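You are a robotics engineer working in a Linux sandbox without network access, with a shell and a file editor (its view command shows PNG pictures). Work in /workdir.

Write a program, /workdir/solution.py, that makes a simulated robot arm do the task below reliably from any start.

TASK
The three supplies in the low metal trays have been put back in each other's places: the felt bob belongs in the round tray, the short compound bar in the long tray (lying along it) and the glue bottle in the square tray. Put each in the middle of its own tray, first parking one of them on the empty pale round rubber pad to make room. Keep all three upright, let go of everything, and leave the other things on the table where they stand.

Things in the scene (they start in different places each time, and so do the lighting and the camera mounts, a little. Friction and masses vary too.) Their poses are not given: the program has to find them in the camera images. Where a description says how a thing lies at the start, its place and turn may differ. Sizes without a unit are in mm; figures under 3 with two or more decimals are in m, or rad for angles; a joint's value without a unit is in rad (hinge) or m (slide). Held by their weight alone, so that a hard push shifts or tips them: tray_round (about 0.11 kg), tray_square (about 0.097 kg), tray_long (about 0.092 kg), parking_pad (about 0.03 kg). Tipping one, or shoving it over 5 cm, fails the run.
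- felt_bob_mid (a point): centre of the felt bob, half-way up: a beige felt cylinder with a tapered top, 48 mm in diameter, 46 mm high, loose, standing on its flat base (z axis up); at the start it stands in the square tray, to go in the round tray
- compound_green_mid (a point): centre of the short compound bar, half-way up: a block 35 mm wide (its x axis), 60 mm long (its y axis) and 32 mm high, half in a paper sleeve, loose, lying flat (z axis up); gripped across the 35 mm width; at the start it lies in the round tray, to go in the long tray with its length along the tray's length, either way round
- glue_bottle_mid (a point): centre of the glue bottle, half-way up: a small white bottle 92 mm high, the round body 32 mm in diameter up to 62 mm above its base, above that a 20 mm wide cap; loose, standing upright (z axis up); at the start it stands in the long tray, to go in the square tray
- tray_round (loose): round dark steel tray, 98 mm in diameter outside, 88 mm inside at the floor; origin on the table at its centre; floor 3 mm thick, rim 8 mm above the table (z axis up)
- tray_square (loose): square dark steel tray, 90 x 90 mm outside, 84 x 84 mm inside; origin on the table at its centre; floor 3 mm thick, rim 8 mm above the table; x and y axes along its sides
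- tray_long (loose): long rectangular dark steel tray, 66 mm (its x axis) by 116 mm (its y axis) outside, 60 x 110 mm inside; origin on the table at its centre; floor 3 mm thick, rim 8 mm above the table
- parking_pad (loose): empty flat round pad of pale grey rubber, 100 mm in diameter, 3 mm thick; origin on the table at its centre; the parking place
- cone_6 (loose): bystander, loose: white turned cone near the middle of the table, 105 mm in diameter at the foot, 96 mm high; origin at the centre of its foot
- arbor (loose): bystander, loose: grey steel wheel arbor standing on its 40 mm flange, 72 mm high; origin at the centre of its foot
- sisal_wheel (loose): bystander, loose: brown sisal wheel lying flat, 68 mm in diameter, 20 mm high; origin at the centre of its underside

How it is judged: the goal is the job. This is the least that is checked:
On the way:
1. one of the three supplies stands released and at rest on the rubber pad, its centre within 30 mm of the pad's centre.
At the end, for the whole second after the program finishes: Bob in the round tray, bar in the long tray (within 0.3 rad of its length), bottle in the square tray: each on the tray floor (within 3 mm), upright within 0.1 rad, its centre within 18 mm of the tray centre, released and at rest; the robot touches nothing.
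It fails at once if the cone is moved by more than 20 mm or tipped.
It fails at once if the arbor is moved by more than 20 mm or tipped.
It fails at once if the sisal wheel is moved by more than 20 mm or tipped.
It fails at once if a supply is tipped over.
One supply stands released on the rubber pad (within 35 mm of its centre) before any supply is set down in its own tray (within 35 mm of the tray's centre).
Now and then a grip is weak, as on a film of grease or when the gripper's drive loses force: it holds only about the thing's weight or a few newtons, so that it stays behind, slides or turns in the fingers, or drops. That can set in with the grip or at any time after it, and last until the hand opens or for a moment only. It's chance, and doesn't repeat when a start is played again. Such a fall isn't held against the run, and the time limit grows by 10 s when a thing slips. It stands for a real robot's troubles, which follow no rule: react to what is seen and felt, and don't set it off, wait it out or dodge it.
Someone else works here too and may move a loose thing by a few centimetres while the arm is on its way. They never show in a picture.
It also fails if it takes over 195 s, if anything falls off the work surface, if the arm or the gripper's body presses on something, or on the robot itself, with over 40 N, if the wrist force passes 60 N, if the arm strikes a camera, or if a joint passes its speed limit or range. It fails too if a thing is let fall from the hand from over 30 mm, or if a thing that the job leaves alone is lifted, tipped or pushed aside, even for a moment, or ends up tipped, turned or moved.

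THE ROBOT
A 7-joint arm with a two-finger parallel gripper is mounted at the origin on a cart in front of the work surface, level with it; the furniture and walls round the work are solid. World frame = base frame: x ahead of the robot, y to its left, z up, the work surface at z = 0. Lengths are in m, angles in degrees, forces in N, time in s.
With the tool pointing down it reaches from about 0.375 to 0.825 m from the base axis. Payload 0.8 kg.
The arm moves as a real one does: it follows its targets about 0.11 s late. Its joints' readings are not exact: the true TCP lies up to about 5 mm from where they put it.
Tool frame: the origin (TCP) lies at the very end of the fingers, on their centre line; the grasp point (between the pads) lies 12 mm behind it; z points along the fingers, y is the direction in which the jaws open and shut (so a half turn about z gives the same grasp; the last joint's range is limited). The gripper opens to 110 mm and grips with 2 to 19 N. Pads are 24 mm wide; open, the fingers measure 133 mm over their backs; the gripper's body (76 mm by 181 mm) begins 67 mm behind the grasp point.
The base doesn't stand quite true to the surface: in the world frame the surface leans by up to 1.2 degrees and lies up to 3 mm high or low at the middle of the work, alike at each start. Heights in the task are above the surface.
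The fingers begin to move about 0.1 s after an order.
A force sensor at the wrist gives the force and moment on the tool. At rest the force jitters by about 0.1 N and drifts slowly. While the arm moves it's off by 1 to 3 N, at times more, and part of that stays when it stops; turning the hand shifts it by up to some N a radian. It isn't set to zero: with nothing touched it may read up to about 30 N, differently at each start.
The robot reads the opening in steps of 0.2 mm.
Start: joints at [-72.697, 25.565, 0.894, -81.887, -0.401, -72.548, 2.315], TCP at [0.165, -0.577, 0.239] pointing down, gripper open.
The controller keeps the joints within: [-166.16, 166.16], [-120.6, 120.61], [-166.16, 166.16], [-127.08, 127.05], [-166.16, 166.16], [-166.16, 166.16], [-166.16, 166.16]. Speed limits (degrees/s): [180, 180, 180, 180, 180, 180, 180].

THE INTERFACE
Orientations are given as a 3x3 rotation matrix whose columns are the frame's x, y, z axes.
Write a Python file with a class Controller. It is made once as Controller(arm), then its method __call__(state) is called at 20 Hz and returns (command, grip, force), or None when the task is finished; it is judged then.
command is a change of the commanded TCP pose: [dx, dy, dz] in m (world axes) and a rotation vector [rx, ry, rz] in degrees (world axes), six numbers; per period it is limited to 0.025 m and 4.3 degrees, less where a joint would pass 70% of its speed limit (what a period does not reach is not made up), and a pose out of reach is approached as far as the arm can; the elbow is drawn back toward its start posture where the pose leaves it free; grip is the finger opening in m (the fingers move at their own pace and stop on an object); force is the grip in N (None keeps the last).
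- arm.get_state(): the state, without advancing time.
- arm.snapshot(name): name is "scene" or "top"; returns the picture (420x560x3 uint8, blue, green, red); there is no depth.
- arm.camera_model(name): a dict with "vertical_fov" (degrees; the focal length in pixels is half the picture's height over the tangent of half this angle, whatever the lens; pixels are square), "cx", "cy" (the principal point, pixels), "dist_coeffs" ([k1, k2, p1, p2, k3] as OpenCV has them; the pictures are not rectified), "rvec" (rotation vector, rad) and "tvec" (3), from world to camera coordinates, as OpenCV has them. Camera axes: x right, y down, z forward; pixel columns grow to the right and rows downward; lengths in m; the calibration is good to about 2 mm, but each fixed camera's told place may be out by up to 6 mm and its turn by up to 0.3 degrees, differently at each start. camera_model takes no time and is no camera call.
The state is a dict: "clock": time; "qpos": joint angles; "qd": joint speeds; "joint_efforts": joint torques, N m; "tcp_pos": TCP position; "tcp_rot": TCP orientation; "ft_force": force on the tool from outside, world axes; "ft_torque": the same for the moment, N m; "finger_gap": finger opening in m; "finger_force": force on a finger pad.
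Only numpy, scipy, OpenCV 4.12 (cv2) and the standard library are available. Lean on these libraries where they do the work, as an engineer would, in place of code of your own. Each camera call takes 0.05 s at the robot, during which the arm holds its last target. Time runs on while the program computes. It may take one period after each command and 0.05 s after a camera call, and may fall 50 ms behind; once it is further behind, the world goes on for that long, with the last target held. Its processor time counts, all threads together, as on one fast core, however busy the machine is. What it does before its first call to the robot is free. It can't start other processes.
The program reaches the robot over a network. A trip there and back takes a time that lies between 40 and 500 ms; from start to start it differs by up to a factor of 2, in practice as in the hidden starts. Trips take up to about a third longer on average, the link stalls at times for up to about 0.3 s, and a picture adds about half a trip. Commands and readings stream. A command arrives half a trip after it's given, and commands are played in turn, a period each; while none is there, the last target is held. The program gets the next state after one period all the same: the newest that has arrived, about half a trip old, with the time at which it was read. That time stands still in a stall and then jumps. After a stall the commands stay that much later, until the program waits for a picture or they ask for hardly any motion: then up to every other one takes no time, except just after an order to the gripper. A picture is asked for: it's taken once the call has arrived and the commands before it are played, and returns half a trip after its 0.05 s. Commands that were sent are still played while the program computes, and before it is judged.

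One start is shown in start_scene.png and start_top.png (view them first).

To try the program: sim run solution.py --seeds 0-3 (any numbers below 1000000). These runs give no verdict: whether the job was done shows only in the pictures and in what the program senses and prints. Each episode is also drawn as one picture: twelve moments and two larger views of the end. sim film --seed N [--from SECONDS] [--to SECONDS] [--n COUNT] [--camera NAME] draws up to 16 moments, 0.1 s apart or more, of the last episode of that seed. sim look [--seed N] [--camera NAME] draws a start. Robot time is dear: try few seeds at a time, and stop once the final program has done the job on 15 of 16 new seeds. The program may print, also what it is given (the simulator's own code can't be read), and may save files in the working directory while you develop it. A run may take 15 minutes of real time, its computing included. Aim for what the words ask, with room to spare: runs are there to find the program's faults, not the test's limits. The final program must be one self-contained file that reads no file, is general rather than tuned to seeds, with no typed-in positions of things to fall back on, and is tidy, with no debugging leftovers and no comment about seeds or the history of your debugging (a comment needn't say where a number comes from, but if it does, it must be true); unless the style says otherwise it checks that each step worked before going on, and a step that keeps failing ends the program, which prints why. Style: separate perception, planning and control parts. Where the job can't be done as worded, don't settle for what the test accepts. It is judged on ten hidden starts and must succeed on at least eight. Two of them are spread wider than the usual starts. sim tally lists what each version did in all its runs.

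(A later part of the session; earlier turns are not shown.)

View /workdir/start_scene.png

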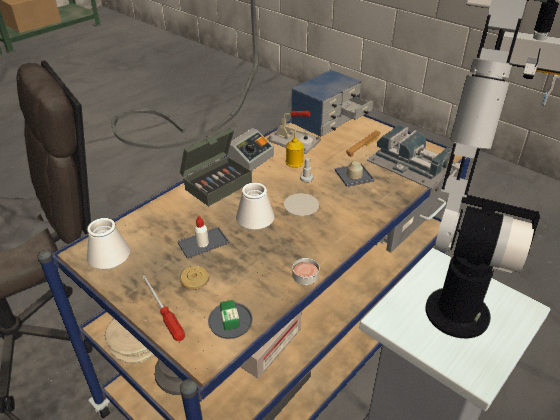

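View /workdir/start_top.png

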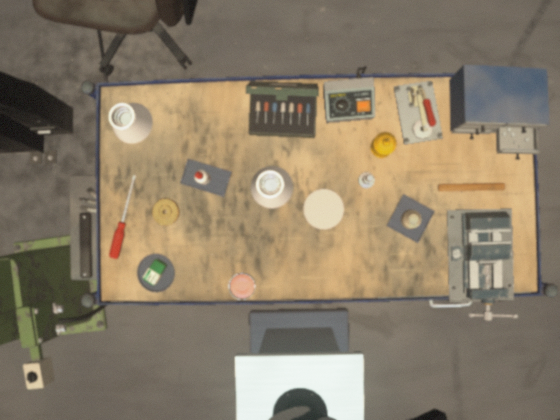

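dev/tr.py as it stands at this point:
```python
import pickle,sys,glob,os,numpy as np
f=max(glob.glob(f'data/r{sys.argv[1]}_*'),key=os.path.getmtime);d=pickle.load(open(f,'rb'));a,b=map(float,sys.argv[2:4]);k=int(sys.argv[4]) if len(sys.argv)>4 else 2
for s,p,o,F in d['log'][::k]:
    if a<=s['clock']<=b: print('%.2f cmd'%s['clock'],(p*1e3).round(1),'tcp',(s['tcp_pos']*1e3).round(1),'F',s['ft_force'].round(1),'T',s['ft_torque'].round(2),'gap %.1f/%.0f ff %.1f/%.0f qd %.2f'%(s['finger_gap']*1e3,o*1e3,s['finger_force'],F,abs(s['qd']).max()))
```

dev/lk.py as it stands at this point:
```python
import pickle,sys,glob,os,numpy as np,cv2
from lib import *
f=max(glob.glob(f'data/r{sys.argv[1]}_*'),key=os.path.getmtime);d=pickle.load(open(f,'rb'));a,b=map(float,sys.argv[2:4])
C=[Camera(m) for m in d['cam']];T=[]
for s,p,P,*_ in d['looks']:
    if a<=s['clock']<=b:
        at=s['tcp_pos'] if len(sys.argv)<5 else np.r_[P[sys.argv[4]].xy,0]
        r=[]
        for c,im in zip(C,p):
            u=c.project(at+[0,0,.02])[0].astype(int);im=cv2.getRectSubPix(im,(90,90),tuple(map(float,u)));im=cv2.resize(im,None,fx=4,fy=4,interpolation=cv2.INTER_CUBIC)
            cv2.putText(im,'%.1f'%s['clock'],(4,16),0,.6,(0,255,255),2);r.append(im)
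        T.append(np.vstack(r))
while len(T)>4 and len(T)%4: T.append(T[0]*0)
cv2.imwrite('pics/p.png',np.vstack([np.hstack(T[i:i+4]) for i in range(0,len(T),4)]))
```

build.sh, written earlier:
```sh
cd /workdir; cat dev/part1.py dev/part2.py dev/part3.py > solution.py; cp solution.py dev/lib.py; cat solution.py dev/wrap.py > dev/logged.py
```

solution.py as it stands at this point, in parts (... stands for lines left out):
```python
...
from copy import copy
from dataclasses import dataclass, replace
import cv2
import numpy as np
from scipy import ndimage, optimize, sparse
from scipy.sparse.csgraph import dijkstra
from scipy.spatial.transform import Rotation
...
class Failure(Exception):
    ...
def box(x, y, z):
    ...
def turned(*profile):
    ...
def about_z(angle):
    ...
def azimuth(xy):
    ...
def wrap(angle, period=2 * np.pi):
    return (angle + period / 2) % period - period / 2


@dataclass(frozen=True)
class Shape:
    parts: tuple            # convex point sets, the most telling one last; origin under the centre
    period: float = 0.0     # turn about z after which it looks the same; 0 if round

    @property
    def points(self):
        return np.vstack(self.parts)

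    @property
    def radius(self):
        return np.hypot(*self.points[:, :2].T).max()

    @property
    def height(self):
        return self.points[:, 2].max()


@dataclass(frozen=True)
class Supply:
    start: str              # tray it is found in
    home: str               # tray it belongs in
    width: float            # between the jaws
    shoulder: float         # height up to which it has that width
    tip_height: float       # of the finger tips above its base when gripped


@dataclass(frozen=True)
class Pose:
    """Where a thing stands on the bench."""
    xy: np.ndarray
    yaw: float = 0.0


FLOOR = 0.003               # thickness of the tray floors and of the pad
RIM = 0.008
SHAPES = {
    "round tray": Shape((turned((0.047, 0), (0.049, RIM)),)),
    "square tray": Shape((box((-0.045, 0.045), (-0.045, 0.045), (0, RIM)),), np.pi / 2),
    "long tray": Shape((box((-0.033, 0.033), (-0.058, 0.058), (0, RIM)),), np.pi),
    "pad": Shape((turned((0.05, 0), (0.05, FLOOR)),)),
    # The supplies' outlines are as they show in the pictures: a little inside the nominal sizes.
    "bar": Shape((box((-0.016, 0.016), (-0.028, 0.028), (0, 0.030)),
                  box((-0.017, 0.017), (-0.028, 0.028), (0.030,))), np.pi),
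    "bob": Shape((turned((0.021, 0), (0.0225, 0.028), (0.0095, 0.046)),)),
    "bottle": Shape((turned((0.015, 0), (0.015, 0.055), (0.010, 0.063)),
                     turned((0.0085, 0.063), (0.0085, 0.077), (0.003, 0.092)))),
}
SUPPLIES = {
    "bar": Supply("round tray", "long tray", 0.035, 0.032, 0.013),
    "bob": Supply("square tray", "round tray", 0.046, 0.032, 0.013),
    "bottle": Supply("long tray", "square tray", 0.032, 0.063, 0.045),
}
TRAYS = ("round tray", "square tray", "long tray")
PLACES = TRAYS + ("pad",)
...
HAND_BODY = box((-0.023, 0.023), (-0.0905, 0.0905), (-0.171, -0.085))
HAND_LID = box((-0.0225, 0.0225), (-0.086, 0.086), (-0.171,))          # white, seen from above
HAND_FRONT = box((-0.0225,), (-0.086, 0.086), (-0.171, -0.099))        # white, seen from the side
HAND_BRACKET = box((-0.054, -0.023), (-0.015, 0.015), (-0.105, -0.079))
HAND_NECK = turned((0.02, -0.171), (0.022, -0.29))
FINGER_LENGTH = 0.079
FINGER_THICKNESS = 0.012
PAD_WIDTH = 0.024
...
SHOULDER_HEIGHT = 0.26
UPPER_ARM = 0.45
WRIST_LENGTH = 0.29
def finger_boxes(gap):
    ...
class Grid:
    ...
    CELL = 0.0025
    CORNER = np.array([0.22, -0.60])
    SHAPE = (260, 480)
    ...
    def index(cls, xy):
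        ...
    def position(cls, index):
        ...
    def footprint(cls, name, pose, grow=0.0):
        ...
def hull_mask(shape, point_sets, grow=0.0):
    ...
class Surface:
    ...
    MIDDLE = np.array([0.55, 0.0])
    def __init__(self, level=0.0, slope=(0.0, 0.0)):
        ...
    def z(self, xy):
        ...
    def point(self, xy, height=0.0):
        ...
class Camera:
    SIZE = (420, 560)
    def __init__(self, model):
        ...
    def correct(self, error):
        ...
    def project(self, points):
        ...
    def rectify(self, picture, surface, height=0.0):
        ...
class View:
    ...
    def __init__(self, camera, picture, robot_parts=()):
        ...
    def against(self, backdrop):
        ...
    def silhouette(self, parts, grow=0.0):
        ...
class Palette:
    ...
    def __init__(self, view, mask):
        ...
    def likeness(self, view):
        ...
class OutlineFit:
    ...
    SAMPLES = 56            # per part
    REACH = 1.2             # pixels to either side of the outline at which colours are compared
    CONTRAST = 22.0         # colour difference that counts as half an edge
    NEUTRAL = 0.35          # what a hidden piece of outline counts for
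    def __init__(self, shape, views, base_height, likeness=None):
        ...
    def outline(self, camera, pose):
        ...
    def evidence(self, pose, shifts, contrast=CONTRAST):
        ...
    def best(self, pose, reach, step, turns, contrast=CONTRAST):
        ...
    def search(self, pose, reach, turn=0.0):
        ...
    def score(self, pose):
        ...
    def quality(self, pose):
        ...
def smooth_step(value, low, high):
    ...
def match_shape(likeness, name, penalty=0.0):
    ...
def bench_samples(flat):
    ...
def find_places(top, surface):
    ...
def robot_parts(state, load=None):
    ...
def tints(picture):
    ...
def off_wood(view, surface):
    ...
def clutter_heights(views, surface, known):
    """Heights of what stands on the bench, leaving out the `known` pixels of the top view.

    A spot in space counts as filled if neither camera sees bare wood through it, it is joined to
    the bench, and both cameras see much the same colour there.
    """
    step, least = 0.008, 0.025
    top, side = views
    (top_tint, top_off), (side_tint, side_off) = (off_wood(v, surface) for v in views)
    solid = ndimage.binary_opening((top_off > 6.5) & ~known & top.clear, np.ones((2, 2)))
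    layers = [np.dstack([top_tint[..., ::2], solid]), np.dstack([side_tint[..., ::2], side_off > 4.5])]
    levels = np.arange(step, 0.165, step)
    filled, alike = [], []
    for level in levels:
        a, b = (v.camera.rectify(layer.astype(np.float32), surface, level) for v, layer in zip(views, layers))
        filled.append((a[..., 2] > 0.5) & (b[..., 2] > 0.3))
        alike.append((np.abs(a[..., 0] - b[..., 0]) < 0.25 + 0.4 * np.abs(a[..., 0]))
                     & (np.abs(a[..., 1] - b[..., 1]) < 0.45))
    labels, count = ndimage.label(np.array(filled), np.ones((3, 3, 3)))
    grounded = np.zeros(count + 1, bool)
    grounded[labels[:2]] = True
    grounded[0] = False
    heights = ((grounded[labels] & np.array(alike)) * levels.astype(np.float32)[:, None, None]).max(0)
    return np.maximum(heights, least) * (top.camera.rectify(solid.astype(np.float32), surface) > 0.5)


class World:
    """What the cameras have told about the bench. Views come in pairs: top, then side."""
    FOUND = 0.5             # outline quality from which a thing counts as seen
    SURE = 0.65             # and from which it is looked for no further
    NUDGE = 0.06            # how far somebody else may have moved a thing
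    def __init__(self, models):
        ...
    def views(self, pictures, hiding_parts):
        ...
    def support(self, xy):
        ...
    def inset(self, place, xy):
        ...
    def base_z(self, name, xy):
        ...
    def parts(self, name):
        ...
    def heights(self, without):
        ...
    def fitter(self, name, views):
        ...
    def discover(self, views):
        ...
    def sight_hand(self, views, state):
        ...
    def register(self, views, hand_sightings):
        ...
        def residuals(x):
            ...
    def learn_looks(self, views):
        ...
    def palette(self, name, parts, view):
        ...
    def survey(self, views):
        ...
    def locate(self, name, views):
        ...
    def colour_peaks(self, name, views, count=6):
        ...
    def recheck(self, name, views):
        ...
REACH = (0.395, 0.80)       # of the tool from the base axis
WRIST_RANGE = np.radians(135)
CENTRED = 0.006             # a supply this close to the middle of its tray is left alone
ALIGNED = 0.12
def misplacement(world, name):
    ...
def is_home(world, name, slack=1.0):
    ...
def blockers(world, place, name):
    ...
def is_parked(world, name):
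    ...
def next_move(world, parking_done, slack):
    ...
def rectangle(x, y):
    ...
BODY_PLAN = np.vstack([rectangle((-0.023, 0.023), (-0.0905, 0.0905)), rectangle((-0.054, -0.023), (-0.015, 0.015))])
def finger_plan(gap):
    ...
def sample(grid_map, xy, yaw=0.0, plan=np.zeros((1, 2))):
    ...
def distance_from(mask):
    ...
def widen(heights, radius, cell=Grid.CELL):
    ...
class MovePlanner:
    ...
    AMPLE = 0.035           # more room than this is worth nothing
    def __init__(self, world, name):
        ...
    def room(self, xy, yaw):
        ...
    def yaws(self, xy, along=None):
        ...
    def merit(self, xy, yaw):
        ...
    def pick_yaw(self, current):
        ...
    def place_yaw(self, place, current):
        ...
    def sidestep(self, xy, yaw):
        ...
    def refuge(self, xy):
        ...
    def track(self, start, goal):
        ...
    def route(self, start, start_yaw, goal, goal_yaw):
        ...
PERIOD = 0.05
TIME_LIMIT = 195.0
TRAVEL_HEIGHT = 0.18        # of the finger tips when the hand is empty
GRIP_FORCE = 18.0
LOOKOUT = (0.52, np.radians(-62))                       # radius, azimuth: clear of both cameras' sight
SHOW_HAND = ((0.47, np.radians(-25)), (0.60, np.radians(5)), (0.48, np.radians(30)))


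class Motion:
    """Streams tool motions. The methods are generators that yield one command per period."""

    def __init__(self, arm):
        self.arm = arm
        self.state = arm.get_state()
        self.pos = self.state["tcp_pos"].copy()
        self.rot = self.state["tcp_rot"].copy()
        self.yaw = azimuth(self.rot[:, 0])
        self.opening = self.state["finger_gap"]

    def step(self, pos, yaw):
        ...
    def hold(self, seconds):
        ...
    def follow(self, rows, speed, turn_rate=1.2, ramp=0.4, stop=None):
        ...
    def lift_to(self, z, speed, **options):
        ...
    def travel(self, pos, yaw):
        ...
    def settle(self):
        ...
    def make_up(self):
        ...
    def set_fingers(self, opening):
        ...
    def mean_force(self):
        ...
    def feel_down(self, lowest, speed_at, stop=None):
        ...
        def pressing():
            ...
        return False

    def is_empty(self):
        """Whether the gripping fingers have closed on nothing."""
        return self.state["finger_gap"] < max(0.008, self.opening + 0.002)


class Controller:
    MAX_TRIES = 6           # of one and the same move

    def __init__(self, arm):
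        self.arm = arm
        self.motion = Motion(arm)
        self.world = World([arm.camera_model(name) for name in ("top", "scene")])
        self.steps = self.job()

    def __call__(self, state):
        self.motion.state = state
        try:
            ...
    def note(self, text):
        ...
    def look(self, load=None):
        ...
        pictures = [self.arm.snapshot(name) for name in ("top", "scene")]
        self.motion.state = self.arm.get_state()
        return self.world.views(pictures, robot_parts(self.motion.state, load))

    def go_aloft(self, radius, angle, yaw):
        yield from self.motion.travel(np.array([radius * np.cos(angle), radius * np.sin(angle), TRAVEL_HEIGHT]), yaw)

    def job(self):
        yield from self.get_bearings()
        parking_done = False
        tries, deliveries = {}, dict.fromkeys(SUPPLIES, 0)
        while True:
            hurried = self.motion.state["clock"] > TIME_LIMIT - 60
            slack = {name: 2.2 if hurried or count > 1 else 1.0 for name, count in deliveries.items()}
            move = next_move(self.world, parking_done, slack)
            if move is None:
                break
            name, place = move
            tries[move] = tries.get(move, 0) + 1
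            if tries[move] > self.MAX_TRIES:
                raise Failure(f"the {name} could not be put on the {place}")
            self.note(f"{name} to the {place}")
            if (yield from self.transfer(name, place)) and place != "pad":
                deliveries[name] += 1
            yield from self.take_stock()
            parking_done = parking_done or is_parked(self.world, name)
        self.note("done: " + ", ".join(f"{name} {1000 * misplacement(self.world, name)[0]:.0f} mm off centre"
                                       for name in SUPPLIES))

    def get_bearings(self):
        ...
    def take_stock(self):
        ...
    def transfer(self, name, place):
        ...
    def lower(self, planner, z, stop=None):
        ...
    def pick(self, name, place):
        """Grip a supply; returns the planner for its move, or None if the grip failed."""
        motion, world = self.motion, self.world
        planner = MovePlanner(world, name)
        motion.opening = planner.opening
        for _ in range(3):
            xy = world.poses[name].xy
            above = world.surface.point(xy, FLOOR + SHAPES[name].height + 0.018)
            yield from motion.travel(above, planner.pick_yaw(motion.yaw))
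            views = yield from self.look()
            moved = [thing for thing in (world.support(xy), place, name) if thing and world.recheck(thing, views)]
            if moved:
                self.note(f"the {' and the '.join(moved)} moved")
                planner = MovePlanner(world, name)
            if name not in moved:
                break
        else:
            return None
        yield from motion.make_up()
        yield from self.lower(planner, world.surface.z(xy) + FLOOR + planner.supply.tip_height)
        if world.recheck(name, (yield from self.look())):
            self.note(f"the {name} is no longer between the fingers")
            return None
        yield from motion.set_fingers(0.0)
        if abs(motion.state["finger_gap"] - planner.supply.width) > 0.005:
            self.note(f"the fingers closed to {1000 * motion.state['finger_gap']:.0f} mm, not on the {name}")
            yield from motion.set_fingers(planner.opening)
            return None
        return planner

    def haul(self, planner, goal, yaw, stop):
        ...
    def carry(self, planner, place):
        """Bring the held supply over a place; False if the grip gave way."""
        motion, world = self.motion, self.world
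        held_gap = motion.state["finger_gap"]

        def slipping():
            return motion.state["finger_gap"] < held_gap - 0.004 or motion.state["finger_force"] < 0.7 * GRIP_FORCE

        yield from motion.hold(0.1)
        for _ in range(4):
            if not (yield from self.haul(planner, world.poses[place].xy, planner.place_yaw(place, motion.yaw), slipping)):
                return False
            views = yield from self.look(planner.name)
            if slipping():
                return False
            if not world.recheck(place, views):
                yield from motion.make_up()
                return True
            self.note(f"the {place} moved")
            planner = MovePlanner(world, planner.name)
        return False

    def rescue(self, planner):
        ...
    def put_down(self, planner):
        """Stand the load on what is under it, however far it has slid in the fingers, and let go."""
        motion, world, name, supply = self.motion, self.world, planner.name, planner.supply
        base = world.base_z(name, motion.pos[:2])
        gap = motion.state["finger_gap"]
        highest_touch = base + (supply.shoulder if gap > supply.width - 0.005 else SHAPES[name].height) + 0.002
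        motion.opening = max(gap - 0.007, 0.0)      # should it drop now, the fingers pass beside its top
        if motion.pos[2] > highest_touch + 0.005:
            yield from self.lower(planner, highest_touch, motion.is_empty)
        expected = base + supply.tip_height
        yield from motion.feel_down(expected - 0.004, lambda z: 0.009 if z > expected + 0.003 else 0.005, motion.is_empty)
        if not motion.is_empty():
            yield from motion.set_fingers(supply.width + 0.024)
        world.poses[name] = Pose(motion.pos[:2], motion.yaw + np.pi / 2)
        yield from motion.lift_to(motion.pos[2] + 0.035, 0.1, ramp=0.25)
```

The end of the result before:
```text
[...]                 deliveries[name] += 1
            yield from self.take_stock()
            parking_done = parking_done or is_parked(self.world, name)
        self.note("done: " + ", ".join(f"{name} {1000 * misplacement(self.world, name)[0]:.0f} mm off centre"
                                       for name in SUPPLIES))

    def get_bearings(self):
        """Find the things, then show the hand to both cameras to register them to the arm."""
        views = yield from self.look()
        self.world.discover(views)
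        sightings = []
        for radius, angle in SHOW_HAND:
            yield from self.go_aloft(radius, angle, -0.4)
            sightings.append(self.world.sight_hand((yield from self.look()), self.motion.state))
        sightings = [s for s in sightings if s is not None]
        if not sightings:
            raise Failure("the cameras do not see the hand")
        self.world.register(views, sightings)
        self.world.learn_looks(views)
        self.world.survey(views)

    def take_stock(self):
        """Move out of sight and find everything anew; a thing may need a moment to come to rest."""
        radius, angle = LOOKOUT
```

```bash
cd /workdir; python3 - <<'E'
s=open('dev/part2.py').read()
s=s.replace("FOUND = 0.5             #","FOUND = 0.46            #")
open('dev/part2.py','w').write(s)
s=open('dev/part3.py').read()
s=s.replace('''    def __init__(self, arm):
        self.arm = arm
        self.state = arm.get_state()
''','''    def __init__(self, state):
        self.state = state
''').replace("Motion(arm)","Motion(arm.get_state())")
s=s.replace('''    def job(self):
''','''    def job(self):
        """Make one move at a time, each chosen from a fresh look at the bench."""
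''')
s=s.replace('''            hurried = self''','''            # Late in the job, or after a second delivery, a supply may stay a little further off centre.
            hurried = self''')
s=s.replace('''class Controller:
    MAX''','''class Controller:
    """Runs the job as one generator that is advanced once per period."""
    MAX''')
open('dev/part3.py','w').write(s)
E
sh dev/build.sh; python3 dev/tr.py 244010 105 112 6 | cut -c1-200; awk 'length>120' solution.py | wc -l; python3 -m pyflakes solution.py 2>&1 | head; sim run solution.py --seeds 100-103
```

```text
105.11 cmd [496.4 286.1 105.1] tcp [449.3 234.9 104.5] F [-2.9 -2.4  3.6] T [ 0.04 -0.21 -0.07] gap 28.5/0 ff 16.1/18 qd 18.62
105.42 cmd [506.7 296.3 105.4] tcp [477.4 267.1 105.2] F [-4.9  0.4  4.5] T [ 0.04 -0.23 -0.06] gap 28.5/0 ff 16.1/18 qd 21.65
105.71 cmd [506.8 296.4 105.4] tcp [501.6 291.1 105.7] F [-2.6 -1.9  4.6] T [ 0.04 -0.27 -0.06] gap 28.5/0 ff 16.1/18 qd 11.87
107.03 cmd [506.8 296.4  97.8] tcp [506.8 296.  106.1] F [-3.4 -1.6  4.1] T [ 0.03 -0.21 -0.05] gap 28.5/22 ff 16.1/18 qd 0.09
107.34 cmd [506.8 296.4  80. ] tcp [507.7 296.6 103.5] F [-4.2 -1.9  4.9] T [ 0.02 -0.22 -0.06] gap 28.5/22 ff 16.1/18 qd 4.84
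107.63 cmd [506.8 296.4  72.4] tcp [508.5 297.1  88.5] F [-4.3 -1.3  4.8] T [ 0.02 -0.23 -0.07] gap 28.5/22 ff 16.1/18 qd 6.78
107.93 cmd [506.8 296.4  72.4] tcp [506.8 296.1  73.9] F [-3.5 -2.2  4.3] T [ 0.03 -0.22 -0.06] gap 28.5/22 ff 16.1/18 qd 1.85
108.24 cmd [506.8 296.4  71.5] tcp [506.7 296.   73.3] F [-3.6 -1.7  4.2] T [ 0.02 -0.24 -0.06] gap 28.5/22 ff 16.1/18 qd 0.82
108.53 cmd [506.8 296.4  68.8] tcp [506.3 295.7  72.7] F [-3.5 -1.6  4.4] T [ 0.01 -0.22 -0.06] gap 28.5/22 ff 16.1/18 qd 0.76
108.84 cmd [506.8 296.4  66.1] tcp [506.8 296.   70.4] F [-3.2 -2.1  4.5] T [ 0.03 -0.22 -0.08] gap 28.5/22 ff 16.1/18 qd 1.07
109.14 cmd [506.8 296.4  63.4] tcp [507.3 296.3  68.1] F [-3.3 -1.4  4.6] T [ 0.02 -0.23 -0.06] gap 28.5/22 ff 16.1/18 qd 1.09
109.43 cmd [506.8 296.4  60.7] tcp [506.9 296.1  65.2] F [-3.4 -1.4  4. ] T [ 0.02 -0.23 -0.06] gap 28.5/22 ff 16.1/18 qd 1.08
109.74 cmd [506.8 296.4  58. ] tcp [506.8 296.   62.4] F [-3.4 -1.3  4.3] T [ 0.03 -0.23 -0.06] gap 28.5/22 ff 16.1/18 qd 1.01
110.04 cmd [506.8 296.4  55.3] tcp [506.8 296.   59.7] F [-4.1 -1.8  4.4] T [ 0.02 -0.22 -0.07] gap 28.5/22 ff 16.1/18 qd 0.92
110.33 cmd [506.8 296.4  53.8] tcp [506.8 296.   57. ] F [-3.4 -1.4  4.4] T [ 0.02 -0.22 -0.06] gap 28.5/22 ff 16.1/18 qd 1.02
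110.63 cmd [506.8 296.4  52.3] tcp [506.8 296.   55.1] F [-3.4 -1.7  4.4] T [ 0.03 -0.22 -0.06] gap 28.5/22 ff 16.1/18 qd 0.70
110.93 cmd [506.8 296.4  53.4] tcp [507.3 295.7  54.3] F [-3.7 -2.1  8.4] T [-0.13 -0.18 -0.06] gap 28.5/22 ff 17.0/18 qd 0.50
111.23 cmd [506.8 296.4  53.5] tcp [507.6 295.6  54.2] F [-4.7 -2.7 14.1] T [-0.27  0.08 -0.07] gap 28.5/56 ff 18.1/18 qd 0.33
111.54 cmd [506.8 296.4  53.5] tcp [506.8 295.9  53.8] F [-3.6 -1.4  4.5] T [ 0.03 -0.23 -0.06] gap 42.7/56 ff 0.0/18 qd 0.54
111.83 cmd [506.8 296.4  63.5] tcp [506.2 296.2  53.8] F [-3.5 -1.7  4.8] T [ 0.02 -0.21 -0.05] gap 56.0/56 ff 0.0/18 qd 0.58
2
seed 100: ran (96.76 s, 3.84 s of it while the program computed)
  peaks (forces smoothed over 0.04 s; joint_speed as a share of its limit): {'wrist_N': 12.65, 'joint_speed': 0.48}
  printed:
       8.9 s  bar to the pad
      30.9 s  bob to the round tray
      51.9 s  bottle to the square tray
      73.8 s  bar to the long tray
      95.1 s  done: bar 4 mm off centre, bob 1 mm off centre, bottle 1 mm off centre
seed 101: ran (102.11 s, 4.0 s of it while the program computed)
  peaks (forces smoothed over 0.04 s; joint_speed as a share of its limit): {'wrist_N': 12.54, 'joint_speed': 0.44}
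  printed:
      10.1 s  bar to the pad
      31.6 s  bob to the round tray
      56.0 s  bottle to the square tray
      77.8 s  bar to the long tray
     100.3 s  done: bar 1 mm off centre, bob 0 mm off centre, bottle 3 mm off centre
seed 102: ran (91.49 s, 3.98 s of it while the program computed)
  peaks (forces smoothed over 0.04 s; joint_speed as a share of its limit): {'wrist_N': 13.63, 'joint_speed': 0.6}; upsets: ['parking_pad was moved 26 mm at 5.1 s']
  printed:
       8.3 s  bar to the pad
      11.7 s  the pad moved
      26.4 s  bob to the round tray
      45.3 s  bottle to the square tray
      69.4 s  bar to the long tray
      89.8 s  done: bar 2 mm off centre, bob 2 mm off centre, bottle 3 mm off centre
seed 103: ran (103.74 s, 4.39 s of it while the program computed)
  peaks (forces smoothed over 0.04 s; joint_speed as a share of its limit): {'wrist_N': 12.96, 'joint_speed': 0.36}; upsets: ['parking_pad was moved 18 mm at 7.0 s']
  printed:
       8.3 s  bar to the pad
      12.0 s  the pad moved
      27.6 s  bob to the round tray
      48.4 s  bottle to the square tray
      54.8 s  the grip on the bottle gave way
      59.7 s  bottle to the square tray
      80.3 s  bar to the long tray
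     102.1 s  done: bar 1 mm off centre, bob 3 mm off centre, bottle 2 mm off centre
seed 100 drawn, picture: /workdir/pics/film_40_100.png
seed 101 drawn, picture: /workdir/pics/film_40_101.png
seed 102 drawn, picture: /workdir/pics/film_40_102.png
seed 103 drawn, picture: /workdir/pics/film_40_103.png
4 run
```

```bash
cd /workdir; python3 dev/tr.py 244010 98 103.5 4 | cut -c1-200; cd dev; cd ..; python3 dev/lk.py 244010 95 108;python3 - <<'E'
import pickle,glob,sys,os
sys.path.insert(0,'/workdir/dev')
for f in sorted(glob.glob('/workdir/data/r*'),key=os.path.getmtime)[-5:]:
    d=pickle.load(open(f,'rb'));g=[round(s['finger_gap']*1e3,1) for s,p,o,F in d['log'] if o<.04 and s['finger_force']>12]
    print(f,[x for i,x in enumerate(g) if i==0 or x!=g[i-1]])
E
```

View /workdir/pics/p.png

```text
98.07 cmd [ 396.2 -199.6   42.3] tcp [ 396.  -199.9   45.6] F [-4.  -1.6  5.5] T [ 0.04 -0.24 -0.06] gap 71.9/72 ff 0.0/18 qd 4.61
99.12 cmd [ 396.2 -199.6   42.3] tcp [ 395.6 -199.8   42.7] F [-3.3 -1.4  4.6] T [ 0.02 -0.22 -0.07] gap 71.9/0 ff 0.0/18 qd 0.05
99.31 cmd [ 396.2 -199.6   42.3] tcp [ 395.6 -199.7   42.7] F [-3.3 -1.3  4.9] T [ 0.03 -0.24 -0.06] gap 71.9/0 ff 0.0/18 qd 0.74
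99.52 cmd [ 396.2 -199.6   42.3] tcp [ 395.2 -199.7   42.5] F [-3.6 -1.7  4.9] T [ 0.03 -0.23 -0.05] gap 48.5/0 ff 0.0/18 qd 1.08
99.70 cmd [ 396.2 -199.6   42.3] tcp [ 394.9 -199.5   42.4] F [-3.3 -1.7  4.6] T [ 0.02 -0.22 -0.07] gap 28.5/0 ff 16.2/18 qd 1.00
99.92 cmd [ 396.2 -199.6   42.4] tcp [ 395.8 -199.8   42.7] F [-3.6 -1.9  4.2] T [ 0.03 -0.23 -0.07] gap 28.5/0 ff 16.1/18 qd 0.52
100.12 cmd [ 396.2 -199.6   48. ] tcp [ 396.1 -200.    42.9] F [-3.3 -1.8  4.3] T [ 0.04 -0.22 -0.06] gap 28.5/0 ff 16.1/18 qd 0.94
100.32 cmd [ 396.2 -199.6   61.5] tcp [ 396.1 -200.    43. ] F [-3.2 -1.7  4.2] T [ 0.03 -0.22 -0.07] gap 28.5/0 ff 16.1/18 qd 0.87
100.51 cmd [ 396.2 -199.6   75.5] tcp [ 395.6 -199.8   43.4] F [-3.3 -1.9  4.1] T [ 0.02 -0.23 -0.07] gap 28.5/0 ff 16.1/18 qd 3.69
100.72 cmd [ 396.2 -199.6   89.1] tcp [ 395.4 -199.7   53.2] F [-3.7 -1.   4.1] T [ 0.04 -0.22 -0.07] gap 28.5/0 ff 16.1/18 qd 9.61
100.92 cmd [ 396.2 -199.6   95.1] tcp [ 396.2 -199.8   68.6] F [-3.8 -1.3  3.6] T [ 0.03 -0.23 -0.07] gap 28.5/0 ff 16.1/18 qd 10.16
101.11 cmd [ 396.  -199.3   95.3] tcp [ 396.3 -199.8   82.2] F [-3.8 -1.8  3.3] T [ 0.02 -0.22 -0.06] gap 28.5/0 ff 16.1/18 qd 9.92
101.31 cmd [ 392.9 -191.8   95.4] tcp [ 396.5 -200.    93.7] F [-3.5 -1.4  4.5] T [ 0.01 -0.23 -0.06] gap 28.5/0 ff 16.1/18 qd 4.82
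101.49 cmd [ 386.  -169.9   95.8] tcp [ 396.2 -200.    96. ] F [-3.5 -1.5  3.8] T [ 0.04 -0.22 -0.07] gap 28.5/0 ff 16.1/18 qd 0.49
101.71 cmd [ 381.5 -142.6   96.3] tcp [ 397.  -198.8   97.1] F [-4.3 -2.2  4.2] T [ 0.02 -0.21 -0.05] gap 28.5/0 ff 16.1/18 qd 3.61
101.92 cmd [ 382.6 -115.4   97.9] tcp [ 391.9 -183.8   97.5] F [-3.3 -0.7  4.2] T [ 0.02 -0.23 -0.07] gap 28.5/0 ff 16.1/18 qd 12.71
102.10 cmd [388.9 -90.1 102.8] tcp [ 384.  -160.5   97.2] F [-3.6 -0.4  3.4] T [ 0.05 -0.21 -0.07] gap 28.5/0 ff 16.1/18 qd 17.44
102.30 cmd [397.3 -64.6 105.8] tcp [ 380.3 -134.5   97.9] F [-4.3 -1.7  3.8] T [ 0.02 -0.22 -0.07] gap 28.5/0 ff 16.1/18 qd 19.94
102.51 cmd [402.5 -37.4 106.4] tcp [ 384.4 -107.1  101.1] F [-5.4 -2.3  4.5] T [ 0.03 -0.22 -0.07] gap 28.5/0 ff 16.1/18 qd 20.21
102.70 cmd [403.   -9.6 106.9] tcp [388.5 -82.6 103.9] F [-3.7 -1.8  4.3] T [ 0.03 -0.23 -0.07] gap 28.5/0 ff 16.1/18 qd 20.33
102.92 cmd [400.4  17.3 105. ] tcp [395.1 -54.3 105. ] F [-3.9 -1.6  3.1] T [ 0.02 -0.25 -0.06] gap 28.5/0 ff 16.1/18 qd 20.83
103.12 cmd [400.8  42.7 101.1] tcp [398.8 -27.  105.6] F [-3.5 -2.2  2.8] T [ 0.04 -0.23 -0.07] gap 28.5/0 ff 16.1/18 qd 20.97
103.32 cmd [412.5  65.9 100.4] tcp [401.1   0.5 107.3] F [-3.4  0.3  5.2] T [ 0.04 -0.23 -0.07] gap 28.5/0 ff 16.1/18 qd 20.26
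/workdir/data/r255966_14648.pkl [34.0, 0.5, 44.6, 44.3, 44.1, 34.3]
/workdir/data/r191377_14688.pkl [34.3, 44.3, 44.1, 45.0, 44.8, 30.6, 30.5, 34.1]
/workdir/data/r255966_14909.pkl [34.1, 44.4, 44.1, 43.9, 30.8]
/workdir/data/r162004_14996.pkl [34.0, 43.9, 43.8, 43.6, 43.2, 30.5, 30.1, 30.5, 30.3, 34.0]
/workdir/data/r244010_15107.pkl [34.1, 34.0, 43.9, 43.8, 43.4, 43.2, 30.3, 28.5, 34.1, 34.0]
```

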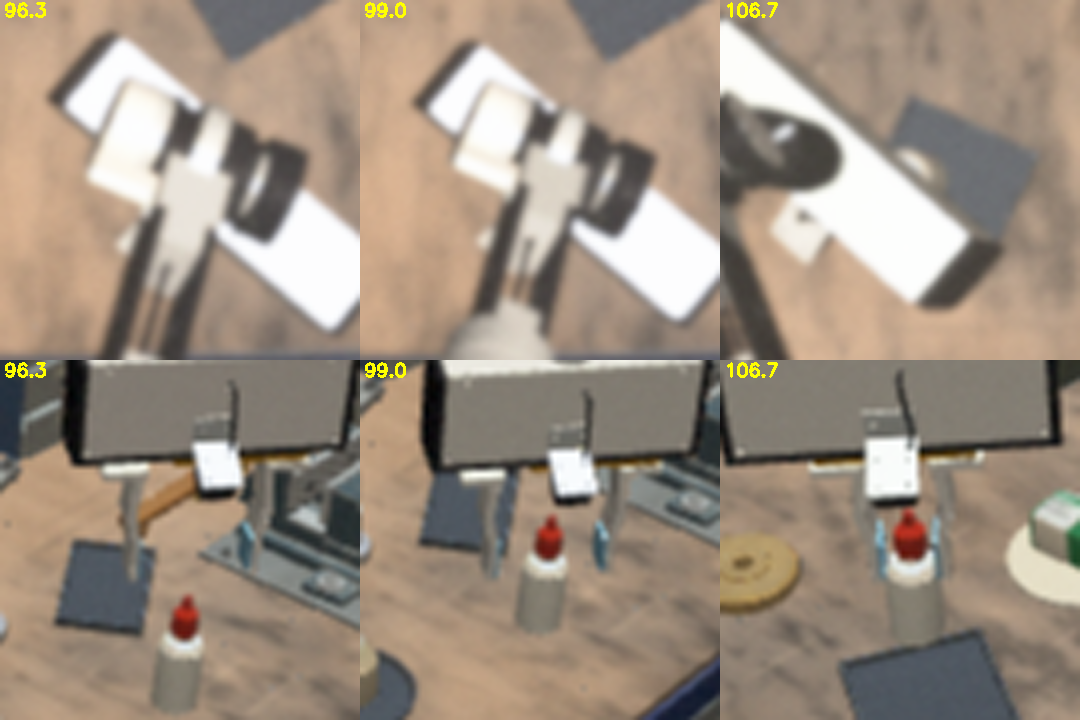

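```bash
cd /workdir; python3 - <<'E'
s=open('dev/part1.py').read()
s=s.replace('0.046, 0.032, 0.013)','0.044, 0.032, 0.012)').replace('0.032, 0.063, 0.045)','0.031, 0.060, 0.039)').replace("0.035, 0.032, 0.013)","0.034, 0.032, 0.013)")
s=s.replace("# between the jaws","# as the gripping jaws read it").replace("# height up to which it has that width","# the highest the finger tips can be and still read about that")
open('dev/part1.py','w').write(s)
s=open('dev/part3.py').read()
s=s.replace('''        yield from self.lower(planner, world.surface.z(xy) + FLOOR + planner.supply.tip_height)
''','''        over_rims = world.surface.z(xy) + RIM + 0.006
        yield from self.lower(planner, max(world.base_z(name, xy) + planner.supply.tip_height, over_rims))
''')
s=s.replace('''            if not (yield from self.haul(planner, world.poses[place].xy, planner.place_yaw(place, motion.yaw), slipping)):
''','''            yaw = planner.place_yaw(place, motion.yaw)
            if not (yield from self.haul(planner, world.poses[place].xy, yaw, slipping)):
''')
s=s.replace('''        yield from motion.feel_down(expected - 0.004, lambda z: 0.009 if z > expected + 0.003 else 0.005, motion.is_empty)
''','''        yield from motion.feel_down(expected - 0.004, lambda z: 0.009 if z > expected + 0.003 else 0.005,
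                                    motion.is_empty)
''')
open('dev/part3.py','w').write(s)
E
sh dev/build.sh; awk 'length>120' solution.py; sim run solution.py --seeds 200-207 | grep -v ' to the '
```

```text
seed 200: ran (97.52 s, 3.95 s of it while the program computed)
  peaks (forces smoothed over 0.04 s; joint_speed as a share of its limit): {'wrist_N': 15.06, 'joint_speed': 0.63}
  printed:
      95.8 s  done: bar 5 mm off centre, bob 1 mm off centre, bottle 1 mm off centre
seed 201: ran (97.67 s, 3.97 s of it while the program computed)
  peaks (forces smoothed over 0.04 s; joint_speed as a share of its limit): {'wrist_N': 19.54, 'joint_speed': 0.35}
  printed:
      96.0 s  done: bar 2 mm off centre, bob 2 mm off centre, bottle 3 mm off centre
seed 202: ran (91.8 s, 3.77 s of it while the program computed)
  peaks (forces smoothed over 0.04 s; joint_speed as a share of its limit): {'wrist_N': 16.65, 'joint_speed': 0.36}
  printed:
      90.1 s  done: bar 3 mm off centre, bob 2 mm off centre, bottle 1 mm off centre
seed 203: ran (98.28 s, 3.92 s of it while the program computed)
  peaks (forces smoothed over 0.04 s; joint_speed as a share of its limit): {'wrist_N': 14.54, 'joint_speed': 0.29}; upsets: ['parking_pad was moved 23 mm at 7.2 s']
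  printed:
      12.6 s  the pad moved
      96.6 s  done: bar 4 mm off centre, bob 3 mm off centre, bottle 1 mm off centre
seed 204: ran (134.59 s, 5.29 s of it while the program computed)
  peaks (forces smoothed over 0.04 s; joint_speed as a share of its limit): {'wrist_N': 18.79, 'joint_speed': 0.62}
  printed:
      18.7 s  the grip on the bar gave way
      34.3 s  the grip on the bar gave way
     132.8 s  done: bar 4 mm off centre, bob 1 mm off centre, bottle 2 mm off centre
seed 205: ran (91.82 s, 3.95 s of it while the program computed)
  peaks (forces smoothed over 0.04 s; joint_speed as a share of its limit): {'wrist_N': 13.64, 'joint_speed': 0.43}; upsets: ['parking_pad was moved 21 mm at 5.1 s']
  printed:
      12.6 s  the pad moved
      90.1 s  done: bar 2 mm off centre, bob 4 mm off centre, bottle 1 mm off centre
seed 206: ran (94.53 s, 3.92 s of it while the program computed)
  peaks (forces smoothed over 0.04 s; joint_speed as a share of its limit): {'wrist_N': 13.47, 'joint_speed': 0.47}; upsets: ['parking_pad was moved 22 mm at 11.0 s']
  printed:
      12.2 s  the pad moved
      92.8 s  done: bar 2 mm off centre, bob 1 mm off centre, bottle 1 mm off centre
seed 207: ran (130.27 s, 4.83 s of it while the program computed)
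  peaks (forces smoothed over 0.04 s; joint_speed as a share of its limit): {'wrist_N': 21.48, 'joint_speed': 0.42}; upsets: ['parking_pad was moved 16 mm at 6.2 s']
  printed:
      14.1 s  the pad moved
      40.3 s  the grip on the bob gave way
      55.0 s  the grip on the bob gave way
     128.5 s  done: bar 2 mm off centre, bob 1 mm off centre, bottle 2 mm off centre
seed 200 drawn, picture: /workdir/pics/film_48_200.png
seed 201 drawn, picture: /workdir/pics/film_48_201.png
seed 202 drawn, picture: /workdir/pics/film_48_202.png
seed 203 drawn, picture: /workdir/pics/film_48_203.png
seed 204 drawn, picture: /workdir/pics/film_48_204.png
seed 205 drawn, picture: /workdir/pics/film_48_205.png
seed 206 drawn, picture: /workdir/pics/film_48_206.png
seed 207 drawn, picture: /workdir/pics/film_48_207.png
8 run
```

```bash
cd /workdir; sim film --seed 207 --from 53.4 --to 58 --n 9;  sim film --seed 204 --from 32.6 --to 37 --n 9; sim run dev/logged.py --seeds 207 | grep -v survey;  sim run dev/logged.py --seeds 204 | grep -v survey
```

View /workdir/pics/film_48_207.png

```text
picture: /workdir/pics/part_2_207.png
picture: /workdir/pics/part_3_204.png
seed 207: ran (102.81 s, 4.16 s of it while the program computed)
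  peaks (forces smoothed over 0.04 s; joint_speed as a share of its limit): {'wrist_N': 18.62, 'joint_speed': 0.42}; upsets: ['parking_pad was moved 16 mm at 6.2 s']
  printed:
    key 254215
      10.3 s  plane -0.7 [0.0173 0.0144]
      10.3 s  bar to the pad
      14.0 s  the pad moved
      25.7 s  feel True 3.8
      31.5 s  bob to the round tray
      49.6 s  feel True 1.1
      55.7 s  bottle to the square tray
      74.6 s  feel True 0.2
      79.3 s  bar to the long tray
      95.3 s  feel True 1.5
     100.9 s  done: bar 2 mm off centre, bob 1 mm off centre, bottle 2 mm off centre
seed 207 drawn, picture: /workdir/pics/film_49_207.png
1 run
seed 204: ran (103.32 s, 4.12 s of it while the program computed)
  peaks (forces smoothed over 0.04 s; joint_speed as a share of its limit): {'wrist_N': 20.03, 'joint_speed': 0.62}
  printed:
    key 34229
      10.2 s  plane -1.7 [0.0053 0.0161]
      10.2 s  bar to the pad
      27.2 s  feel True 0.9
      32.1 s  bob to the round tray
      50.0 s  feel True -0.6
      55.8 s  bottle to the square tray
      75.8 s  feel True 0.8
      81.3 s  bar to the long tray
      96.8 s  feel True 0.3
     101.4 s  done: bar 4 mm off centre, bob 1 mm off centre, bottle 2 mm off centre
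seed 204 drawn, picture: /workdir/pics/film_50_204.png
1 run
```

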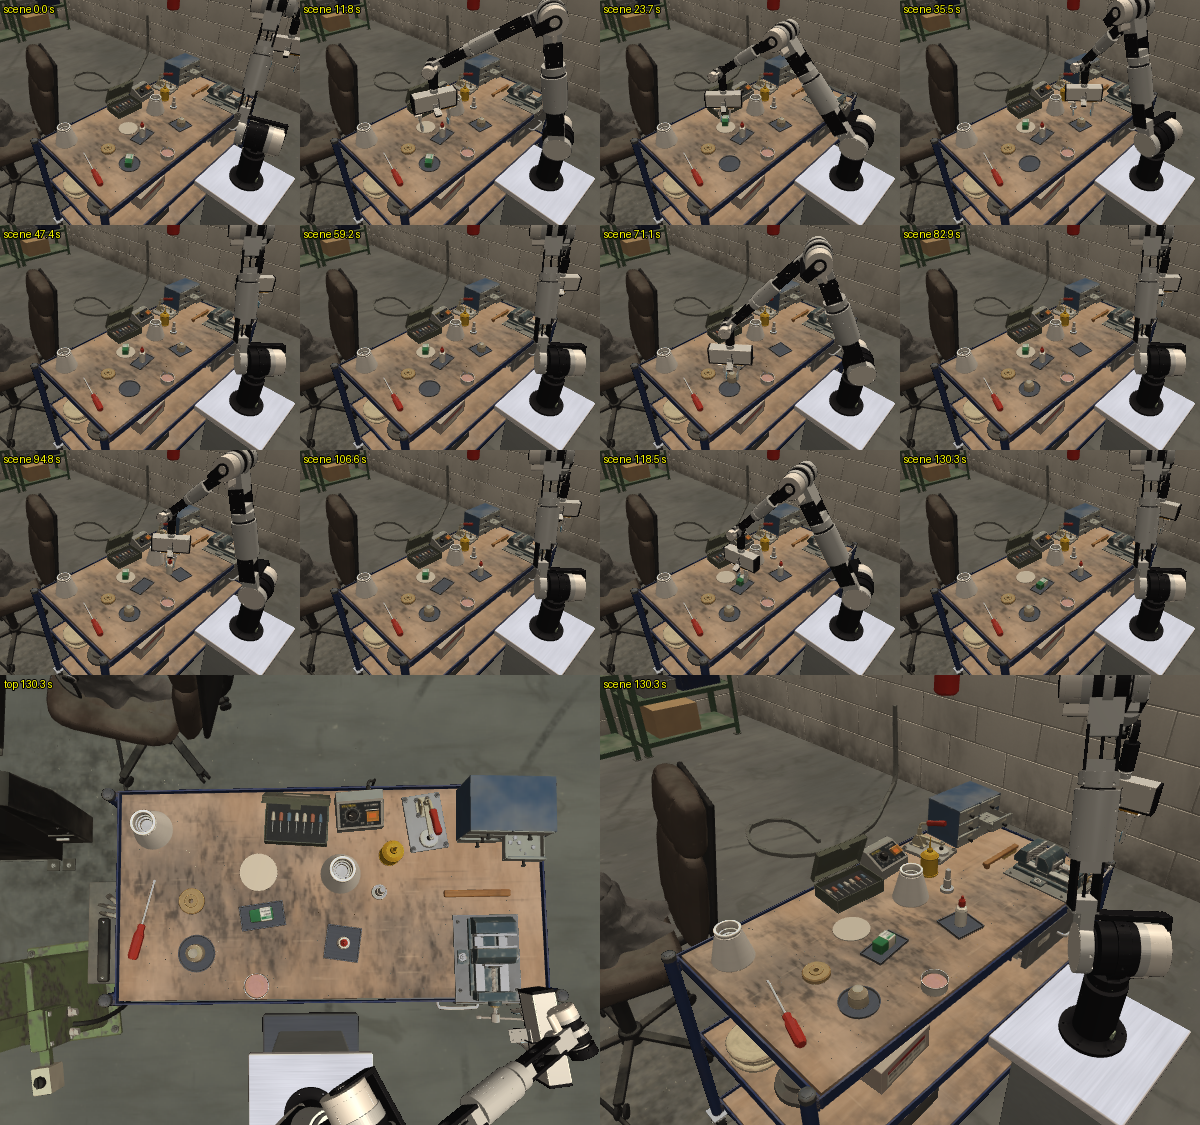

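```bash
cd /workdir; sim run solution.py --seeds 208-215 | grep -v -e ' to the ' -e drawn; python3 - <<'E'
import cv2,glob,os,numpy as np
T=[]
for s in range(200,216):
    fs=sorted(glob.glob(f'/workdir/pics/film_*_{s}.png'),key=os.path.getmtime);im=cv2.imread(fs[0])
    t=cv2.resize(im[770:1020,110:480],None,fx=1.3,fy=1.3,interpolation=cv2.INTER_CUBIC);cv2.putText(t,str(s),(5,20),0,.7,(0,255,255),2);T.append(t)
cv2.imwrite('/workdir/pics/p.png',np.vstack([np.hstack(T[i:i+4]) for i in range(0,16,4)]))
E
sim tally solution.py
```

View /workdir/pics/p.png

```text
seed 208: ran (123.17 s, 4.92 s of it while the program computed)
  peaks (forces smoothed over 0.04 s; joint_speed as a share of its limit): {'wrist_N': 20.89, 'joint_speed': 0.28}
  printed:
      40.3 s  the grip on the bob gave way
      52.9 s  the grip on the bob gave way
     121.5 s  done: bar 2 mm off centre, bob 2 mm off centre, bottle 1 mm off centre
seed 209: ran (107.5 s, 4.78 s of it while the program computed)
  peaks (forces smoothed over 0.04 s; joint_speed as a share of its limit): {'wrist_N': 15.51, 'joint_speed': 0.39}
  printed:
      15.4 s  the grip on the bar gave way
     105.8 s  done: bar 3 mm off centre, bob 1 mm off centre, bottle 1 mm off centre
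seed 210: ran (111.9 s, 4.17 s of it while the program computed)
  peaks (forces smoothed over 0.04 s; joint_speed as a share of its limit): {'wrist_N': 17.13, 'joint_speed': 0.34}; upsets: ['parking_pad was moved 23 mm at 8.3 s']
  printed:
      14.2 s  the pad moved
     110.2 s  done: bar 1 mm off centre, bob 2 mm off centre, bottle 3 mm off centre
seed 211: ran (107.12 s, 4.03 s of it while the program computed)
  peaks (forces smoothed over 0.04 s; joint_speed as a share of its limit): {'wrist_N': 13.41, 'joint_speed': 0.5}; upsets: ['parking_pad was moved 22 mm at 19.2 s']
  printed:
      22.6 s  the pad moved
     105.4 s  done: bar 3 mm off centre, bob 2 mm off centre, bottle 3 mm off centre
seed 212: ran (123.44 s, 4.56 s of it while the program computed)
  peaks (forces smoothed over 0.04 s; joint_speed as a share of its limit): {'wrist_N': 13.45, 'joint_speed': 0.38}
  printed:
      16.8 s  the grip on the bar gave way
     121.7 s  done: bar 2 mm off centre, bob 1 mm off centre, bottle 1 mm off centre
seed 213: ran (102.52 s, 4.02 s of it while the program computed)
  peaks (forces smoothed over 0.04 s; joint_speed as a share of its limit): {'wrist_N': 20.06, 'joint_speed': 0.37}
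  printed:
     100.8 s  done: bar 1 mm off centre, bob 1 mm off centre, bottle 2 mm off centre
seed 214: ran (98.74 s, 3.9 s of it while the program computed)
  peaks (forces smoothed over 0.04 s; joint_speed as a share of its limit): {'wrist_N': 12.41, 'joint_speed': 0.35}; upsets: ['parking_pad was moved 24 mm at 5.6 s']
  printed:
      13.5 s  the pad moved
      97.0 s  done: bar 4 mm off centre, bob 4 mm off centre, bottle 1 mm off centre
seed 215: ran (96.96 s, 3.93 s of it while the program computed)
  peaks (forces smoothed over 0.04 s; joint_speed as a share of its limit): {'wrist_N': 12.13, 'joint_speed': 0.29}; upsets: ['parking_pad was moved 25 mm at 6.7 s']
  printed:
      11.4 s  the pad moved
      95.3 s  done: bar 3 mm off centre, bob 2 mm off centre, bottle 3 mm off centre
8 run
version 1, dev/grab.py: 2 runs, on seeds 0-1; peak wrist force 0 N, highest fall 0 mm, largest shift of a thing to be left alone 0 mm
version 2, dev/grab.py: 16 runs, on seeds 0-15; peak wrist force 0 N, highest fall 0 mm, largest shift of a thing to be left alone 0 mm
version 3, dev/probe.py: 1 runs, on seeds 2; peak wrist force 45 N, highest fall 0 mm, largest shift of a thing to be left alone 0 mm
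version 4, dev/logged.py: 4 runs, on seeds 2,11-13; peak wrist force 14 N, highest fall 0 mm, largest shift of a thing to be left alone 0 mm
version 5, dev/logged.py: 8 runs, on seeds 3-10; peak wrist force 40 N, highest fall 3 mm, largest shift of a thing to be left alone 0 mm
version 6, dev/fum.py: 2 runs, on seeds 0-1; peak wrist force 41 N, highest fall 37 mm, largest shift of a thing to be left alone 1 mm
version 7, dev/fum.py: 3 runs, on seeds 0,8,15; peak wrist force 22 N, highest fall 34 mm, largest shift of a thing to be left alone 0 mm
version 8, solution.py: 4 runs, on seeds 100-103; peak wrist force 14 N, highest fall 0 mm, largest shift of a thing to be left alone 0 mm
version 9, solution.py as it stands: 16 runs, on seeds 200-215; peak wrist force 22 N, highest fall 0 mm, largest shift of a thing to be left alone 0 mm
version 10, dev/logged.py: 2 runs, on seeds 204,207; peak wrist force 20 N, highest fall 0 mm, largest shift of a thing to be left alone 0 mm
```

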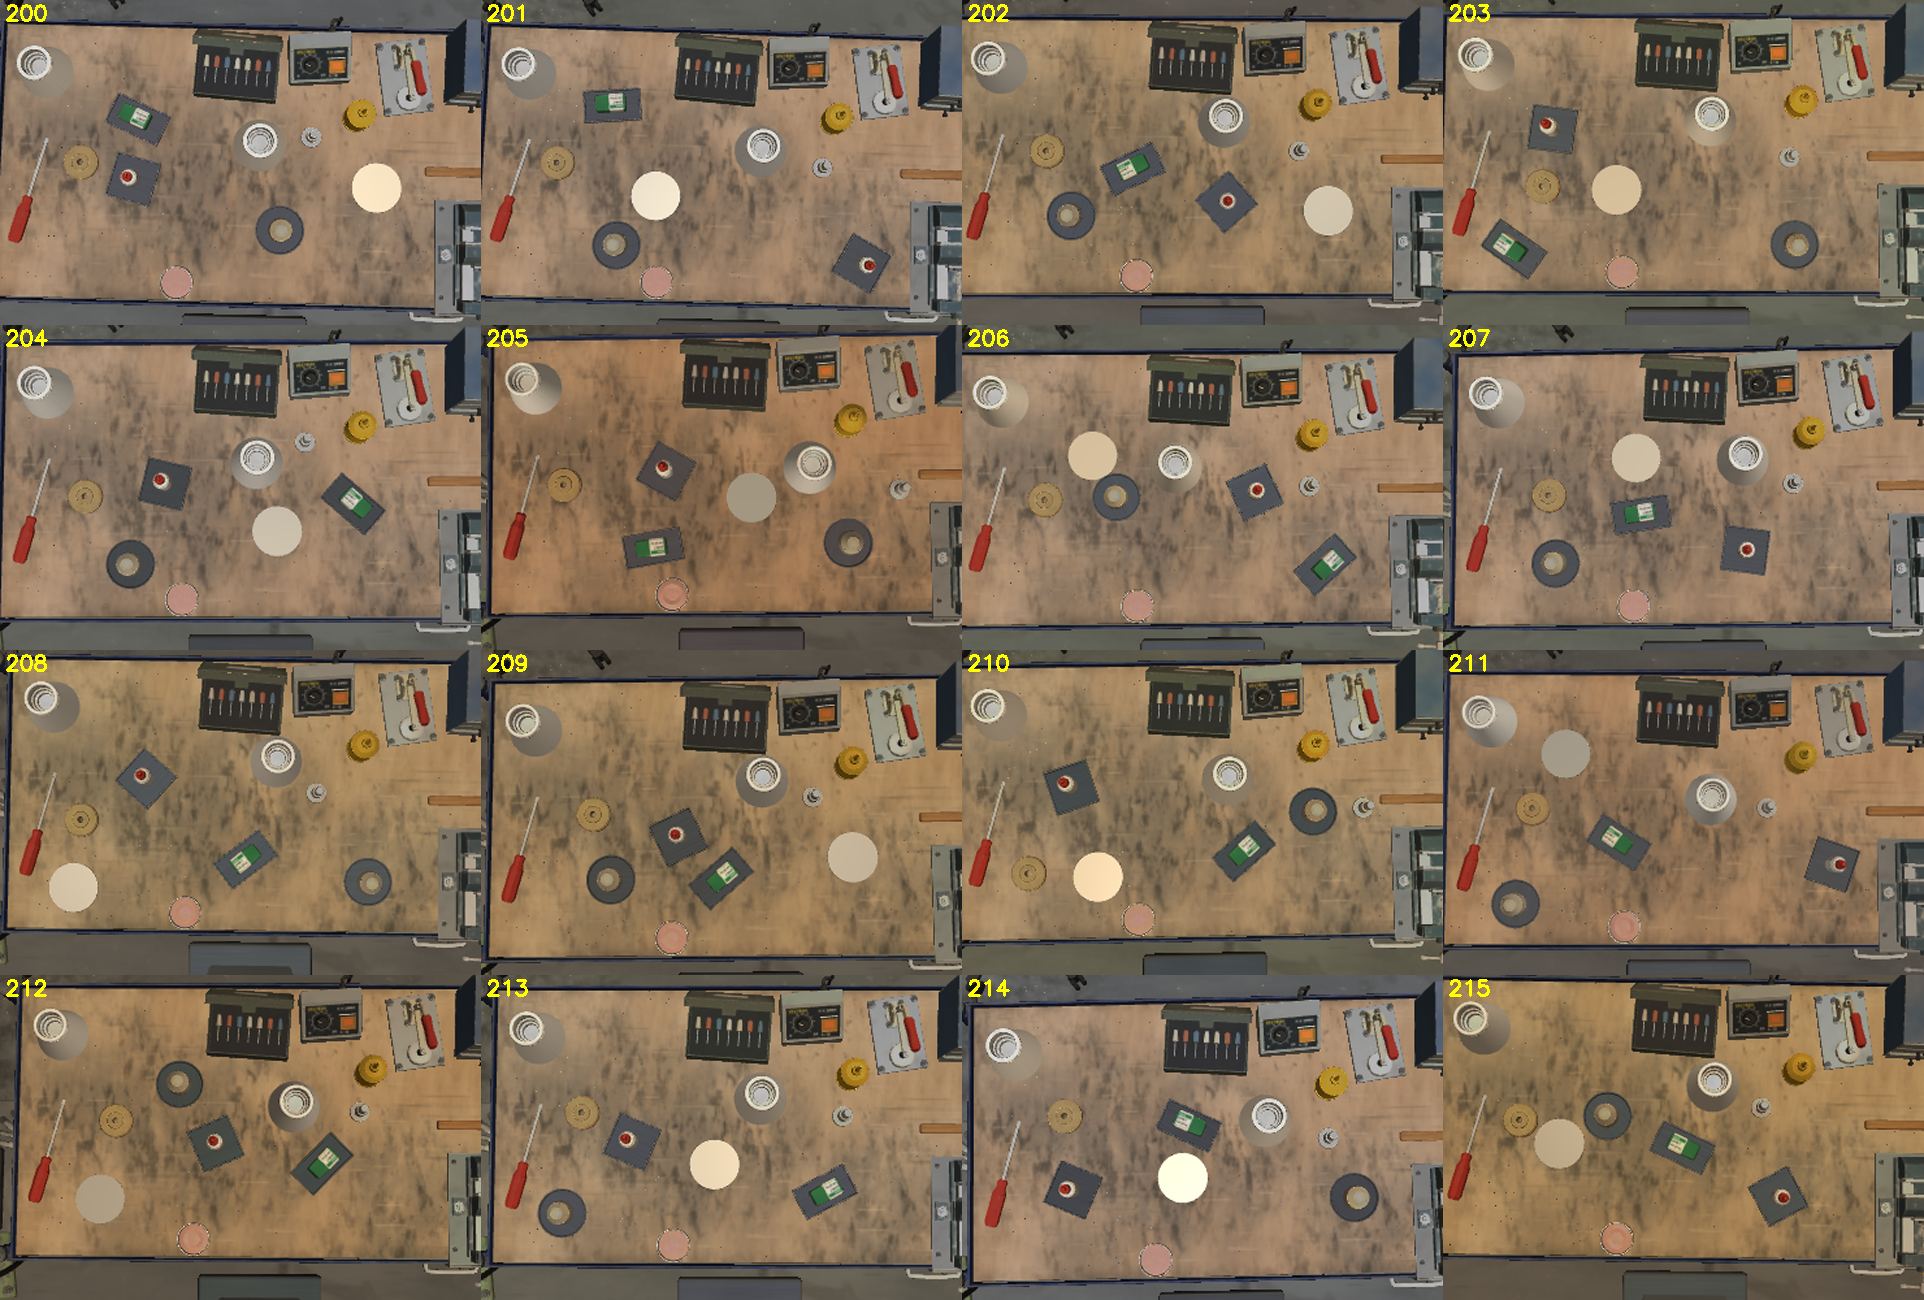

